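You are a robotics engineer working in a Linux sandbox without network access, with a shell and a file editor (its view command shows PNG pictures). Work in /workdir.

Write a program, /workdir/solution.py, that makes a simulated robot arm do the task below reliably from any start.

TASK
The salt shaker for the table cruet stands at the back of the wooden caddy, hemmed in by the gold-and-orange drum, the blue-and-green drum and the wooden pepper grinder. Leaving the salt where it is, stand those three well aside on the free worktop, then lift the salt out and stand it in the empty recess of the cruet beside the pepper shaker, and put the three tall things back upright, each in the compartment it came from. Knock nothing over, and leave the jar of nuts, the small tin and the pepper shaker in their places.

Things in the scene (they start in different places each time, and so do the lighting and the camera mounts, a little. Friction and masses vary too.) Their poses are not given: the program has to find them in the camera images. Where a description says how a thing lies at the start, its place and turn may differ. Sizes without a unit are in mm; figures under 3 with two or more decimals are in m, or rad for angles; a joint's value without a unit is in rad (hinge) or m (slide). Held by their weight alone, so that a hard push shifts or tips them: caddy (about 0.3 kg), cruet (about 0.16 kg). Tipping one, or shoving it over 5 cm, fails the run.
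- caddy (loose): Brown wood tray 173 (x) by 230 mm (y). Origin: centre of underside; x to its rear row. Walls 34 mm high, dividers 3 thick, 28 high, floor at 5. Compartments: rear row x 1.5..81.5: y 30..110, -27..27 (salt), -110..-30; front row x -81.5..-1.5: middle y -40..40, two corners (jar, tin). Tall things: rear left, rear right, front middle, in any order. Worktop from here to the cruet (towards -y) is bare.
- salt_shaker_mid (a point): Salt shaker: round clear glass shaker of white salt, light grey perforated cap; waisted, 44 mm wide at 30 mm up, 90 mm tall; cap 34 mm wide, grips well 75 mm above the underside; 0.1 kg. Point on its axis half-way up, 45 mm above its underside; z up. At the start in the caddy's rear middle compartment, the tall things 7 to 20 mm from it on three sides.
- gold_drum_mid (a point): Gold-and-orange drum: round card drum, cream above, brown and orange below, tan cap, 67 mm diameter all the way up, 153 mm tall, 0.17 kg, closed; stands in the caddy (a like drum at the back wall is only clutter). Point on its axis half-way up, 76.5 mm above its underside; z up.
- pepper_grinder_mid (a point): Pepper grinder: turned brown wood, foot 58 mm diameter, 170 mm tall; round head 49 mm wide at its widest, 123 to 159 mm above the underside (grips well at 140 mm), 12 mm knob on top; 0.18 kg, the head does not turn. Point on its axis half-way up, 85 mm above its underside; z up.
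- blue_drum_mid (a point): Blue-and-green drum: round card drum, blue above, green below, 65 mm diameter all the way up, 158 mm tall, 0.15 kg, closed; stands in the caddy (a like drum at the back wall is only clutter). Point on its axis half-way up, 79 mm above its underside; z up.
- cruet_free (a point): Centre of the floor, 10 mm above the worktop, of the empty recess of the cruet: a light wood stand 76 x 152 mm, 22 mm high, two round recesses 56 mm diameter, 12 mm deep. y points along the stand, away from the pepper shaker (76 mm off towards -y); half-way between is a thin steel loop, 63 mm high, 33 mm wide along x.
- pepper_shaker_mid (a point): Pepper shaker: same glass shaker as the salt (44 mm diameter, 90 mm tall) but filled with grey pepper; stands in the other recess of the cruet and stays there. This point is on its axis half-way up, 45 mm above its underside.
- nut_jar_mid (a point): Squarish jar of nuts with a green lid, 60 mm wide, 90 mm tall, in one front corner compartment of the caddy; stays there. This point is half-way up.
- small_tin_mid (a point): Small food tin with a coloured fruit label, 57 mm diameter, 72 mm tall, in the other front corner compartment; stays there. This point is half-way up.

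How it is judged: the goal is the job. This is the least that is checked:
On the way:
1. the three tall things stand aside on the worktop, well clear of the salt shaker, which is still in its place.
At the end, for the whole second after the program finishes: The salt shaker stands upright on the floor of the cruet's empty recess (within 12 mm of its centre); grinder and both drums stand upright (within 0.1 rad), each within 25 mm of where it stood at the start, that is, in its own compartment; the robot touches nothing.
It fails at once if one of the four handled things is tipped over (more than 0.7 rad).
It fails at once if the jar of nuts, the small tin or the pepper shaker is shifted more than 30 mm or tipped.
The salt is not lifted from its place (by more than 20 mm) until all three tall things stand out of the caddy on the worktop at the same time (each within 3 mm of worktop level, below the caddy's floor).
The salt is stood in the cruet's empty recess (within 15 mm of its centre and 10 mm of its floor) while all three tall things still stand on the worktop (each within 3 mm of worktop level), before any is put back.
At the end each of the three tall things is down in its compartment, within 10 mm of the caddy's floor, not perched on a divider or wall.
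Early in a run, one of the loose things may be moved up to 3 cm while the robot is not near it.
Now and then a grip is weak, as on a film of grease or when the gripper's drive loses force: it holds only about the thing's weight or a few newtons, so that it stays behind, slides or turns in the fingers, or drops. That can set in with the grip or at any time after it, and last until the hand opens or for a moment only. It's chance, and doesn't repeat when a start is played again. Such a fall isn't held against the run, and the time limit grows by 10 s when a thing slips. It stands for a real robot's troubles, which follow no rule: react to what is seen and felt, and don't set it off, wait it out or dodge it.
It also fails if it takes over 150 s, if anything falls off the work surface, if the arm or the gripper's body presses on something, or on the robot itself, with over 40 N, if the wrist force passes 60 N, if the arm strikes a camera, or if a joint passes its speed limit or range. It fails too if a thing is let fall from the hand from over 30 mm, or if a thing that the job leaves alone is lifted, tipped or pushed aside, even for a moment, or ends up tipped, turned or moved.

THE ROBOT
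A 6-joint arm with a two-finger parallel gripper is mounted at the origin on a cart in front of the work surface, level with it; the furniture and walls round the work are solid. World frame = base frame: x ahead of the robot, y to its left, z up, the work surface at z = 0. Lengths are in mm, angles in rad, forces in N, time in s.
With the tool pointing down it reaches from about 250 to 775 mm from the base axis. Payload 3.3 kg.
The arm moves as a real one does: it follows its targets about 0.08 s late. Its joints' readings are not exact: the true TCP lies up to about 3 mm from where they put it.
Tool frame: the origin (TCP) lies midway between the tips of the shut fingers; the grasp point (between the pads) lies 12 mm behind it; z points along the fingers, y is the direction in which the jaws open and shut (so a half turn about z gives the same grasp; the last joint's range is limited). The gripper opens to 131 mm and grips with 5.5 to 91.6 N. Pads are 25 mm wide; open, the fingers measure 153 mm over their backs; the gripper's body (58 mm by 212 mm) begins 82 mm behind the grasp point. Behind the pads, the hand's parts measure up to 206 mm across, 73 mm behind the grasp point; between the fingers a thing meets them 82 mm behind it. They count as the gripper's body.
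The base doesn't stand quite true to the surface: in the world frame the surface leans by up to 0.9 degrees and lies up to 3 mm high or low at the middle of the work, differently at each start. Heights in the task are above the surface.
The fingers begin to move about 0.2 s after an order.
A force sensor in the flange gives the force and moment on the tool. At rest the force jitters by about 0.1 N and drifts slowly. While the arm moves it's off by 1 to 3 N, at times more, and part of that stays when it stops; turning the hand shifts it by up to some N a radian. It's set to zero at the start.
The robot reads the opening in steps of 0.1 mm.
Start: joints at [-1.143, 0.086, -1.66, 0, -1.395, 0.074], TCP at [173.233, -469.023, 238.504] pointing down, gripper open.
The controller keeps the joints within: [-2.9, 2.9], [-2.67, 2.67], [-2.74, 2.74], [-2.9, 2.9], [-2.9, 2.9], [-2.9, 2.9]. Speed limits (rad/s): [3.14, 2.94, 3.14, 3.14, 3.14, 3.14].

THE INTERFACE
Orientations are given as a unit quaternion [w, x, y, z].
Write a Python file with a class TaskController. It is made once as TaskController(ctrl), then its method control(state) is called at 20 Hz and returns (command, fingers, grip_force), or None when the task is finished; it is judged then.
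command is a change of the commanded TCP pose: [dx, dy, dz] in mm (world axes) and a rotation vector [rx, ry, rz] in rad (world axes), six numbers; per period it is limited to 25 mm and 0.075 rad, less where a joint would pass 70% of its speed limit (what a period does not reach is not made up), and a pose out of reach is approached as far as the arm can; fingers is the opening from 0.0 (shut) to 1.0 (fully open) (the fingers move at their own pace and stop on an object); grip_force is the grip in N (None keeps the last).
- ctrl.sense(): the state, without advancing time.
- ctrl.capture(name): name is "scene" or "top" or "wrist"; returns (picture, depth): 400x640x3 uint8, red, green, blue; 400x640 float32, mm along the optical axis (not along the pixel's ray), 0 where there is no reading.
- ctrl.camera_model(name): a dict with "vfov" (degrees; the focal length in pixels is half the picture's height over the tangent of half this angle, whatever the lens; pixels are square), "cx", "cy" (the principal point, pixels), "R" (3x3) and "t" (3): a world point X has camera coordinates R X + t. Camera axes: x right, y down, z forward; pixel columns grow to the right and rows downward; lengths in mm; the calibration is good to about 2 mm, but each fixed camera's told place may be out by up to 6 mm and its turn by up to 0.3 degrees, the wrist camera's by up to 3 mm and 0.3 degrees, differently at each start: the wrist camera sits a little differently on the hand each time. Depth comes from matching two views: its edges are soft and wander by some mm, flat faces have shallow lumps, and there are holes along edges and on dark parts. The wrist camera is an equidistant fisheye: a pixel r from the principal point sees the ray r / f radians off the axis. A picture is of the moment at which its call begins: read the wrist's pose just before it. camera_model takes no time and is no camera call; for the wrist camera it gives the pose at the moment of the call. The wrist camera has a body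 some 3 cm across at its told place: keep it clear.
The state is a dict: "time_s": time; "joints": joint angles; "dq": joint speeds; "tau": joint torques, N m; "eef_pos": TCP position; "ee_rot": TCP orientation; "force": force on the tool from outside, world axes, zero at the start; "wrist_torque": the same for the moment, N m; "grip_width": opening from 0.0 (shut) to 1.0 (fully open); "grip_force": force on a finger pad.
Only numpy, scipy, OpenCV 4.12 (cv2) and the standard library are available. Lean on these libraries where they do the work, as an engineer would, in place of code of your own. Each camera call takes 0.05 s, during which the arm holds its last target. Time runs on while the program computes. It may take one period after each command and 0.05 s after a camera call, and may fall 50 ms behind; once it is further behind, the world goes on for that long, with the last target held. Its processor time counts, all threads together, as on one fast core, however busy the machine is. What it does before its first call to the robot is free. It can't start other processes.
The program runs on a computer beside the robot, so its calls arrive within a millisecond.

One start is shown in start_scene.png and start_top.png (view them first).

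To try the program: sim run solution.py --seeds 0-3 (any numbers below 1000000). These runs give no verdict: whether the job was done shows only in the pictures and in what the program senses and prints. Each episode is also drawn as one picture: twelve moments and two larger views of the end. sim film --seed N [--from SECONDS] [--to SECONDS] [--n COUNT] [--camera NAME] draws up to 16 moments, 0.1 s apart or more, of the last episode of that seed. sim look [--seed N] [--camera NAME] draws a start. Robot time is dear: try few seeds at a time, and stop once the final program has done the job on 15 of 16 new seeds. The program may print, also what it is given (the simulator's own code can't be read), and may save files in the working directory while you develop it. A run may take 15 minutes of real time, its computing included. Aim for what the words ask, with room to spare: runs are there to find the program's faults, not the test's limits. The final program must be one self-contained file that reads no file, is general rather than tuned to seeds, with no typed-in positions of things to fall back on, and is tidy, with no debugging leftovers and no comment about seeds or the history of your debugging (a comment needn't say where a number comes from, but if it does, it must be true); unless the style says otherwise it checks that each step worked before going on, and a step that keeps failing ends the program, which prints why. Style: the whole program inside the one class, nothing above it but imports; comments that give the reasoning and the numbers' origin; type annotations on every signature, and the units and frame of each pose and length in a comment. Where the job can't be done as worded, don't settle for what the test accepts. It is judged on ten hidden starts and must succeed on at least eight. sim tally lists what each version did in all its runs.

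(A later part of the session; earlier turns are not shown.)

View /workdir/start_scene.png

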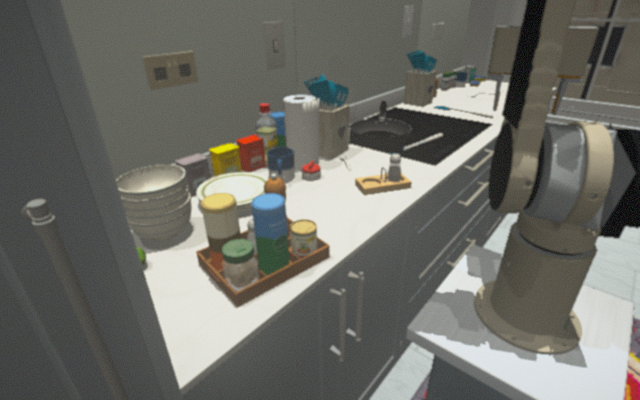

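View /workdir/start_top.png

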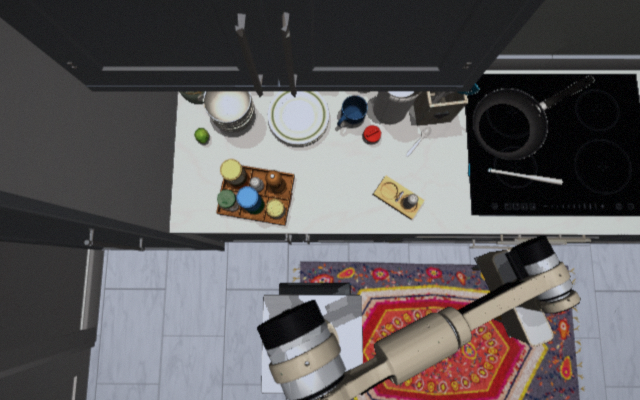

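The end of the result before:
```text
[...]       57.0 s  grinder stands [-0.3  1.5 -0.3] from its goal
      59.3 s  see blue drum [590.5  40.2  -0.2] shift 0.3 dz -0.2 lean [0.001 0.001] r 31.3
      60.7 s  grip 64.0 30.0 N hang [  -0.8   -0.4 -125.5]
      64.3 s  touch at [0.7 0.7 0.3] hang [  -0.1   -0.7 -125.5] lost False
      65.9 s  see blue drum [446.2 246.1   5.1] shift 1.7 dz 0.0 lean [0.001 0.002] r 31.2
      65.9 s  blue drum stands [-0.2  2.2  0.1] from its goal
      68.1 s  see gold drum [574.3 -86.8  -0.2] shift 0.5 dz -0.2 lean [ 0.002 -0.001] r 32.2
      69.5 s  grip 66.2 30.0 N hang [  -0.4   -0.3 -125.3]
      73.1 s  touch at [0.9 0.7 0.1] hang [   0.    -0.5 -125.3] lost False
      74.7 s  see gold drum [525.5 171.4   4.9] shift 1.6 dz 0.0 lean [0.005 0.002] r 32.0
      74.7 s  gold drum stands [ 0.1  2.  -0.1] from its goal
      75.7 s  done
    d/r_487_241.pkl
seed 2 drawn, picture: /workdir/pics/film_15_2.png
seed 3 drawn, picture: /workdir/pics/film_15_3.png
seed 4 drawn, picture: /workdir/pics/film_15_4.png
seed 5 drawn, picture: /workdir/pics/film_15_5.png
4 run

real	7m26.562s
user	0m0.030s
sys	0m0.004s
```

```bash
cd /workdir; grep  "seed\|caddy \[\|route\|cruet \[" o.txt | cut -c1-130; python3 - <<'E'
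import pickle,glob,numpy as np
np.set_printoptions(suppress=True,precision=2,linewidth=150)
for f in glob.glob('d/r_*'):
    D=pickle.load(open(f,'rb'));H=D['H']
    print(f,len(H),'minF',min(h[6] for h in H),'unseen',sum(h[3] is None for h in H))
    dq=np.array([s['dq'] for s,_ in D['L']]);i=np.argsort(-abs(dq).max(1))[:3]
    for k in i: print('  ',D['L'][k][0]['time_s'],dq[k],D['L'][k][0]['eef_pos'])
    q=np.array([s['joints'] for s,_ in D['L']]);print('  ',q.min(0),q.max(0))
for h in H[:40]: print(h[0].__round__(2),h[2],h[4],h[7],h[6].__round__(1))
for s,o in D['L']:
    if 6.3<s['time_s']<7.3 or 10<s['time_s']<11.6: print(round(s['time_s'],2),o,round(s['grip_width']*131,1),round(s['grip_force'],1),s['force'],s['eef_pos'])
E
```

```text
seed 2: ran (75.57 s, 0.27 s of it while the program computed)
       0.0 s  edge 359 cupboard 575 wall 470 caddy [439. 171.] cruet [ 531. -287.]
       2.0 s  cruet [ 522.79 -285.48    0.33] size [ 77. 153.] recess [ 510.3 -250.7] r 27.5 vs box [-0.2 -1.1]
       4.5 s  caddy [436.124 175.646  -0.177] inliers 0.86 of 721
       7.1 s  route 247 mm, heights [48. 48. 48. 14.]
      13.2 s  cruet [ 522.29 -286.31    0.33] size [ 77. 151.] recess [ 509.4 -250.1] r 27.9 vs box [-0.7  0.2]
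      15.0 s  caddy [435.557 176.02   -0.185] inliers 0.88 of 713
      17.2 s  route 300 mm, heights [107.  95.  88.  14.]
      23.9 s  cruet [ 522.   -286.15    0.33] size [ 77. 151.] recess [ 509.4 -250.1] r 27.9 vs box [-0.4  0. ]
      25.7 s  caddy [435.525 175.518  -0.182] inliers 0.87 of 658
      28.2 s  route 263 mm, heights [48. 48. 48. 14.]
      34.7 s  cruet [ 522.56 -286.39    0.33] size [ 77. 152.] recess [ 509.9 -250.4] r 28.0 vs box [-0.2  0.1]
      36.5 s  caddy [435.182 175.154  -0.179] inliers 0.88 of 648
      39.1 s  route 428 mm, heights [48. 48. 48. 36.]
      47.2 s  caddy [435.022 174.803  -0.175] inliers 0.89 of 649
      50.0 s  route 264 mm, heights [14. 14. 14. 48.]
      56.2 s  caddy [435.553 175.889  -0.182] inliers 0.87 of 649
      59.0 s  route 319 mm, heights [14. 14. 48. 48.]
      65.2 s  caddy [435.094 175.878  -0.182] inliers 0.92 of 650
      68.2 s  route 241 mm, heights [14. 14. 14. 48.]
      74.1 s  caddy [435.669 175.019  -0.182] inliers 0.82 of 765
seed 3: ran (79.28 s, 0.23 s of it while the program computed)
       0.0 s  edge 357 cupboard 561 wall 470 caddy [428. 162.] cruet [ 518. -360.]
       2.0 s  cruet [ 515.67 -354.67    1.03] size [ 76. 154.] recess [ 484.  -335.3] r 27.6 vs box [ 0.9 -0.3]
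       4.8 s  caddy [431.151 169.939   0.024] inliers 0.81 of 775
       7.3 s  route 367 mm, heights [48. 48. 32. 14.]
      13.8 s  cruet [ 515.89 -355.07    1.02] size [ 77. 153.] recess [ 483.2 -334.8] r 27.9 vs box [-0.3  0.4]
      15.8 s  caddy [430.349 170.753   0.019] inliers 0.86 of 715
      17.9 s  route 358 mm, heights [89. 89. 89. 14.]
      25.0 s  cruet [ 516.   -355.04    1.02] size [ 77. 152.] recess [ 483.3 -335.2] r 27.6 vs box [-0.3 -0. ]
      27.0 s  caddy [430.648 170.538   0.017] inliers 0.87 of 685
      29.4 s  route 300 mm, heights [48. 48. 48. 14.]
      36.2 s  cruet [ 515.94 -355.15    1.02] size [ 76. 152.] recess [ 483.3 -334.5] r 28.1 vs box [-0.4  0.6]
      38.2 s  caddy [430.373 169.685   0.022] inliers 0.90 of 659
      40.9 s  route 508 mm, heights [48. 48. 36. 36.]
      49.6 s  caddy [430.28  170.321   0.021] inliers 0.92 of 690
      52.4 s  route 304 mm, heights [14. 14. 14. 48.]
      58.6 s  caddy [430.68  170.327   0.017] inliers 0.88 of 715
      61.6 s  route 352 mm, heights [14. 14. 28. 48.]
      67.9 s  caddy [430.516 170.778   0.018] inliers 0.87 of 690
      71.2 s  route 360 mm, heights [14. 14. 14. 48.]
      77.8 s  caddy [430.969 169.925   0.024] inliers 0.83 of 606
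seed 4: ran (73.65 s, 0.2 s of it while the program computed)
       0.0 s  edge 350 cupboard 577 wall 478 caddy [513. 182.] cruet [ 530. -221.]
       2.0 s  cruet [ 535.79 -220.81    0.2 ] size [ 77. 154.] recess [ 528.4 -183. ] r 28.1 vs box [0.1 0.5]
       4.4 s  caddy [519.117 185.44   -0.231] inliers 0.85 of 714
       6.9 s  route 276 mm, heights [48. 48. 48. 14.]
      12.8 s  cruet [ 534.68 -221.59    0.18] size [ 76. 154.] recess [ 528.  -183.4] r 27.9 vs box [0.3 0.8]
      14.4 s  caddy [518.833 186.073  -0.233] inliers 0.88 of 659
      16.7 s  route 296 mm, heights [100.  96.  89.  14.]
      23.2 s  cruet [ 534.53 -220.55    0.19] size [ 76. 154.] recess [ 527.9 -183.5] r 28.1 vs box [ 0.4 -0.2]
      24.8 s  caddy [518.985 186.029  -0.23 ] inliers 0.82 of 642
      27.3 s  route 375 mm, heights [ 64. 108. 108.  14.]
      34.0 s  cruet [ 534.77 -221.21    0.19] size [ 76. 153.] recess [ 527.8 -183.1] r 27.7 vs box [0.2 0.8]
      35.6 s  caddy [518.749 185.89   -0.234] inliers 0.86 of 611
      38.2 s  route 369 mm, heights [48. 48. 48. 36.]
      45.8 s  caddy [518.667 185.59   -0.231] inliers 0.89 of 681
      48.4 s  route 308 mm, heights [14. 35. 48. 48.]
      54.7 s  caddy [518.958 186.304  -0.232] inliers 0.84 of 635
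      57.4 s  route 251 mm, heights [23. 48. 48. 48.]
      63.2 s  caddy [518.695 185.962  -0.232] inliers 0.90 of 614
      66.1 s  route 270 mm, heights [14. 14. 14. 48.]
      72.2 s  caddy [518.671 185.663  -0.23 ] inliers 0.86 of 623
seed 5: ran (77.16 s, 0.21 s of it while the program computed)
       0.0 s  edge 356 cupboard 575 wall 468 caddy [481. 235.] cruet [ 470. -279.]
       2.0 s  cruet [ 471.72 -277.65    6.12] size [152.  77.] recess [ 478.1 -239.7] r 28.0 vs box [0.3 0.5]
       4.7 s  caddy [488.318 241.227  -0.053] inliers 0.86 of 701
       7.2 s  route 306 mm, heights [108.  75.  48.  14.]
      13.7 s  cruet [ 471.96 -277.      6.12] size [153.  77.] recess [ 477.9 -240.1] r 28.3 vs box [-0.2 -0.6]
      15.6 s  caddy [487.773 241.772  -0.054] inliers 0.90 of 683
      17.7 s  route 287 mm, heights [109. 109. 109.  14.]
      24.5 s  cruet [ 471.67 -277.91    6.12] size [153.  76.] recess [ 477.8 -240.5] r 27.6 vs box [-0.1 -0.1]
      26.4 s  caddy [487.917 241.742  -0.052] inliers 0.87 of 660
      28.9 s  route 365 mm, heights [48. 48. 48. 14.]
      35.9 s  cruet [ 471.93 -278.5     6.11] size [154.  77.] recess [ 477.2 -240.2] r 27.9 vs box [-1.2  0.8]
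      37.8 s  caddy [487.584 241.429  -0.052] inliers 0.92 of 603
      40.4 s  route 487 mm, heights [48. 48. 41. 36.]
      48.9 s  caddy [487.571 241.221  -0.049] inliers 0.95 of 681
      51.5 s  route 328 mm, heights [14. 24. 48. 48.]
      58.0 s  caddy [487.808 241.64   -0.054] inliers 0.89 of 653
      60.7 s  route 276 mm, heights [14. 48. 48. 48.]
      66.5 s  caddy [487.64  241.496  -0.052] inliers 0.89 of 642
      69.5 s  route 274 mm, heights [14. 14. 14. 48.]
      75.7 s  caddy [487.853 241.057  -0.053] inliers 0.84 of 684
seed 2 drawn, picture: /workdir/pics/film_15_2.png
seed 3 drawn, picture: /workdir/pics/film_15_3.png
seed 4 drawn, picture: /workdir/pics/film_15_4.png
seed 5 drawn, picture: /workdir/pics/film_15_5.png
d/r_518_185.pkl 194 minF 29.502526267915528 unseen 0
   46.3667 [-1.18 -0.21 -0.07  0.68 -0.04 -2.11] [453.77  74.8  201.38]
   46.3167 [-1.16 -0.3  -0.14  0.67 -0.   -2.09] [453.59  92.54 200.52]
   46.2667 [-1.1  -0.37 -0.21  0.64 -0.   -2.02] [454.16 110.39 199.87]
   [-1.14 -0.36 -2.31 -0.31 -1.4  -0.5 ] [ 0.6   0.26 -1.63  0.16 -0.67  1.01]
d/r_430_169.pkl 212 minF 29.838833581571294 unseen 0
   50.1 [-1.18  0.59  0.5   0.6   0.26 -1.84] [426.56 114.82 200.82]
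   50.05 [-1.19  0.5   0.43  0.57  0.3  -1.82] [412.11 126.71 200.45]
   50.15 [-1.12  0.65  0.55  0.6   0.2  -1.81] [441.25 102.57 201.02]
   [-1.14 -0.51 -2.33 -0.25 -1.4  -0.89] [ 0.7   0.28 -1.66  0.31 -0.64  0.79]
d/r_487_241.pkl 205 minF 29.47854046466091 unseen 0
   49.4833 [-1.26 -0.35 -0.17  0.71  0.   -2.18] [422.68 118.12 201.55]
   49.4333 [-1.22 -0.46 -0.26  0.69 -0.   -2.14] [422.45 136.69 201.07]
   49.5333 [-1.26 -0.25 -0.1   0.7  -0.05 -2.11] [423.51 100.15 202.12]
   [-1.14 -0.37 -2.3  -0.28 -1.4  -0.71] [ 0.72  0.22 -1.66  0.23 -0.7   0.93]
d/r_435_175.pkl 187 minF 29.793662979657256 unseen 0
   47.7333 [-1.09  0.58  0.49  0.55  0.25 -1.74] [432.48 124.62 202.34]
   47.7833 [-1.05  0.64  0.54  0.55  0.2  -1.72] [447.2  113.37 202.3 ]
   47.6833 [-1.1   0.5   0.42  0.52  0.28 -1.71] [418.1  135.49 202.26]
   [-1.14 -0.45 -2.33 -0.31 -1.4  -0.64] [ 0.69  0.2  -1.66  0.2  -0.7   1.05]
7.08 [  -0.23   -0.04 -132.84] [464.87 106.79 136.35] [-0.59  1.77  4.02] 29.8
7.18 [  -0.15    0.04 -132.87] [464.81 106.76 136.37] [-0.19  1.79 -1.08] 29.8
7.28 [  -0.08    0.12 -132.85] [462.71 105.23 138.96] [-0.06  0.61 -4.1 ] 29.8
7.38 [   0.2     0.15 -132.86] [461.61 104.91 150.36] [-0.24  1.46 -4.43] 29.8
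7.48 [   0.31   -0.01 -132.84] [463.61 105.8  167.62] [ 0.71  0.95 -1.58] 29.8
7.58 [   0.39   -0.06 -132.91] [464.82 106.42 179.22] [0.53 0.81 0.26] 29.8
7.68 [   0.32    0.09 -132.94] [464.69 106.   181.81] [-1.65  3.11 -2.76] 29.8
7.78 [   0.29    0.04 -132.88] [467.65  98.05 182.39] [-2.92  4.79 -2.27] 29.8
7.88 [   0.2     0.06 -132.78] [474.33  83.94 182.28] [-2.75  2.89 -1.39] 29.8
7.98 [   0.19   -0.01 -132.87] [483.95  67.5  182.21] [-2.    4.05 -0.88] 29.8
8.08 [   0.26   -0.2  -132.87] [493.46  50.66 182.  ] [-1.64  4.17 -1.02] 29.8
8.18 [   0.34   -0.12 -132.93] [502.77  34.14 181.97] [-1.14  2.68 -0.99] 29.8
8.28 [   0.39    0.06 -132.86] [512.18  17.98 181.87] [-2.02  2.78 -0.04] 29.8
8.38 [   0.38    0.05 -132.87] [520.99   3.59 176.21] [-1.07  2.5   0.76] 29.8
8.48 [   0.41    0.09 -132.96] [527.62  -9.01 163.42] [-0.41  1.93 -0.85] 29.8
8.58 [   0.47    0.05 -132.89] [533.35 -21.4  149.6 ] [-0.69  3.58 -5.26] 29.8
8.68 [   0.57    0.03 -132.84] [540.96 -36.96 145.46] [-0.64  4.08 -2.82] 29.8
8.78 [   0.56    0.08 -132.88] [551.47 -53.7  146.95] [-0.77  2.97 -1.77] 29.8
8.88 [   0.48    0.15 -132.88] [561.34 -70.44 147.86] [-1.03  2.92 -2.13] 29.8
8.98 [   0.38    0.15 -132.92] [569.98 -85.62 148.06] [-0.45  1.1  -1.45] 29.8
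9.08 [   0.48    0.06 -132.92] [575.7  -95.87 147.91] [ 0.9   0.3  -2.13] 29.8
9.18 [   0.32    0.05 -132.92] [577.2  -99.75 147.28] [ 1.52 -0.03 -0.45] 29.8
9.28 [   0.39    0.12 -132.98] [577.57 -99.84 143.96] [ 0.07  0.54 -1.62] 29.8
17.18 [   0.38    0.14 -125.1 ] [401.35 181.59 129.1 ] [-0.58  0.69 -0.01] 30.0
17.28 [   0.45    0.01 -125.04] [401.41 181.6  129.08] [-1.3  -0.04  2.99] 30.0
17.38 [   0.39   -0.38 -125.07] [400.86 180.45 131.56] [-0.01  2.18 -4.13] 30.0
17.48 [   0.38   -0.55 -125.05] [400.22 180.11 143.06] [ 0.6   1.45 -4.99] 30.0
17.58 [   0.56   -0.74 -125.09] [401.32 180.95 162.31] [ 1.89  1.81 -2.38] 30.0
17.68 [   0.6    -0.73 -125.04] [402.06 181.54 182.5 ] [ 0.2   1.39 -3.29] 30.0
17.78 [   0.97   -0.66 -125.09] [402.11 181.61 201.68] [-0.45  1.75 -2.9 ] 30.0
17.88 [   0.96   -0.71 -125.09] [402.25 181.82 218.17] [ 0.28  1.38 -1.31] 30.0
17.98 [   0.8    -0.64 -125.08] [401.94 181.89 228.86] [-0.36  1.54  0.06] 30.0
18.08 [   0.93   -0.57 -125.09] [401.28 181.91 232.54] [-1.09  4.05 -1.9 ] 30.0
18.18 [   0.84   -0.42 -125.1 ] [401.59 174.83 234.2 ] [ 0.66  4.57 -0.61] 30.0
18.28 [   0.79   -0.39 -125.06] [400.69 157.99 233.67] [-0.96  2.9   1.6 ] 30.0
18.38 [   0.82   -0.36 -125.07] [400.47 141.39 225.31] [-0.23  1.67 -0.26] 30.0
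18.48 [   0.58   -0.62 -125.08] [399.81 124.87 214.69] [-0.12  5.22 -3.92] 30.0
18.58 [  -0.03   -0.51 -125.05] [399.45 105.86 212.73] [-1.28  4.47 -2.08] 30.0
18.68 [   0.22   -0.64 -125.07] [401.32  87.46 214.37] [-0.16  4.21 -0.61] 30.0
18.78 [   0.29   -0.61 -125.09] [402.76  68.51 214.73] [ 0.42  4.95 -0.69] 30.0
6.33 71.0 71.0 0.0 [ 0.04  1.76 -0.56] [472.06 105.39 137.27]
6.38 71.0 71.0 0.0 [-0.45  1.44 -1.76] [471.68 105.23 128.53]
6.43 71.0 71.0 0.0 [ 0.13  1.01 -1.58] [470.99 104.92 121.96]
6.48 71.0 71.0 0.0 [-0.3   1.38 -0.98] [470.4  104.5  118.29]
6.53 71.0 71.0 0.0 [-0.07  0.55 -0.45] [470.35 104.3  117.37]
6.58 71.0 71.0 0.0 [-0.24  0.63 -0.11] [470.63 104.25 117.51]
6.63 0.0 71.0 0.0 [-0.58  0.93  0.29] [470.75 104.19 117.57]
6.68 0.0 71.0 0.0 [-0.54  1.09  0.28] [470.81 104.13 117.62]
6.73 0.0 71.0 0.0 [-0.31  0.92  0.37] [470.83 104.09 117.63]
6.78 0.0 71.0 0.0 [-0.28  0.71  0.2 ] [470.88 104.06 117.66]
6.83 0.0 65.9 0.0 [-0.32  1.05  0.47] [470.9  104.01 117.68]
6.88 0.0 56.5 0.0 [0.07 1.05 0.56] [470.9  103.99 117.68]
6.93 0.0 47.4 30.0 [ 0.14  3.83 -0.71] [470.79 103.92 117.52]
6.98 0.0 47.4 29.8 [-0.15  0.9   3.31] [470.86 103.94 117.5 ]
7.03 0.0 47.4 29.8 [-0.48  1.6   2.75] [470.88 103.92 117.5 ]
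7.08 0.0 47.4 29.8 [-0.59  1.77  4.02] [470.88 103.92 117.5 ]
7.18 0.0 47.4 29.8 [-0.19  1.79 -1.08] [470.82 103.88 117.52]
7.28 0.0 47.4 29.8 [-0.06  0.61 -4.1 ] [468.72 102.31 120.07]
10.03 0.0 47.4 29.8 [-0.44  1.25 -1.29] [ 583.02 -102.11  114.6 ]
10.08 0.0 47.4 29.8 [-0.13  0.95 -1.68] [ 583.04 -101.98  114.08]
10.13 0.0 47.4 29.8 [-0.05  0.62 -1.9 ] [ 583.06 -101.89  113.54]
10.18 0.0 47.4 29.8 [-0.47  0.45 -1.92] [ 583.08 -101.82  113.04]
10.23 0.0 47.4 29.8 [-0.46  0.57 -1.74] [ 583.08 -101.76  112.54]
10.28 0.0 47.4 29.8 [-0.09  0.94 -1.85] [ 583.1  -101.72  112.04]
10.33 0.0 47.4 29.8 [-0.07  0.92 -1.85] [ 583.09 -101.68  111.53]
10.38 0.0 47.4 29.8 [-0.44  1.02  3.3 ] [ 583.22 -101.68  111.15]
10.43 0.0 47.4 29.9 [-1.45  1.01  6.13] [ 583.62 -101.73  111.17]
10.48 65.0 47.4 29.9 [-1.98  0.94  5.73] [ 583.62 -101.72  111.16]
10.53 65.0 47.4 29.9 [-2.01  0.94  5.81] [ 583.61 -101.73  111.15]
10.58 65.0 47.4 29.9 [-1.68  0.65  5.72] [ 583.61 -101.74  111.15]
10.63 65.0 47.4 29.9 [-2.23  1.    5.49] [ 583.6  -101.74  111.14]
10.68 65.0 52.5 0.0 [0.24 1.26 0.63] [ 583.59 -101.71  111.11]
10.73 65.0 60.1 0.0 [0.06 1.17 0.71] [ 583.59 -101.7   111.1 ]
10.78 65.0 63.3 0.0 [0.03 1.   0.59] [ 583.59 -101.72  111.11]
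10.83 65.0 64.4 0.0 [-0.12  0.84  0.45] [ 583.58 -101.7   111.09]
10.88 65.0 64.8 0.0 [-0.33  0.69  0.28] [ 583.57 -101.73  111.1 ]
10.93 65.0 64.9 0.0 [-0.23  0.87  0.29] [ 583.57 -101.71  111.1 ]
10.98 65.0 64.9 0.0 [-0.08  0.91  0.22] [ 583.58 -101.71  111.1 ]
11.03 65.0 65.1 0.0 [0.06 0.63 0.23] [ 583.58 -101.71  111.08]
11.08 65.0 65.1 0.0 [-0.09  0.73  0.39] [ 583.56 -101.72  111.08]
11.13 65.0 65.1 0.0 [0.73 0.86 0.54] [ 583.36 -101.72  111.03]
11.18 65.0 65.1 0.0 [ 0.11  0.76 -1.48] [ 581.37 -101.5   110.95]
11.23 65.0 65.1 0.0 [-1.08  0.95 -2.72] [ 579.04 -101.3   113.61]
11.28 65.0 65.1 0.0 [-2.05  1.73 -1.18] [ 578.4  -101.29  120.67]
11.33 65.0 65.1 0.0 [-1.87  0.57 -1.52] [ 579.19 -101.42  130.66]
11.38 65.0 65.1 0.0 [-0.2  -0.53 -0.57] [ 580.33 -101.6   141.53]
11.43 65.0 65.1 0.0 [0.71 1.92 0.71] [ 581.09 -101.73  152.05]
11.48 65.0 65.1 0.0 [-0.37  1.26  0.22] [ 581.42 -101.74  161.95]
11.53 65.0 65.1 0.0 [ 0.06  1.03 -0.12] [ 581.47 -101.68  171.35]
11.58 65.0 65.1 0.0 [ 0.32  0.68 -0.67] [ 581.56 -101.64  180.49]
```

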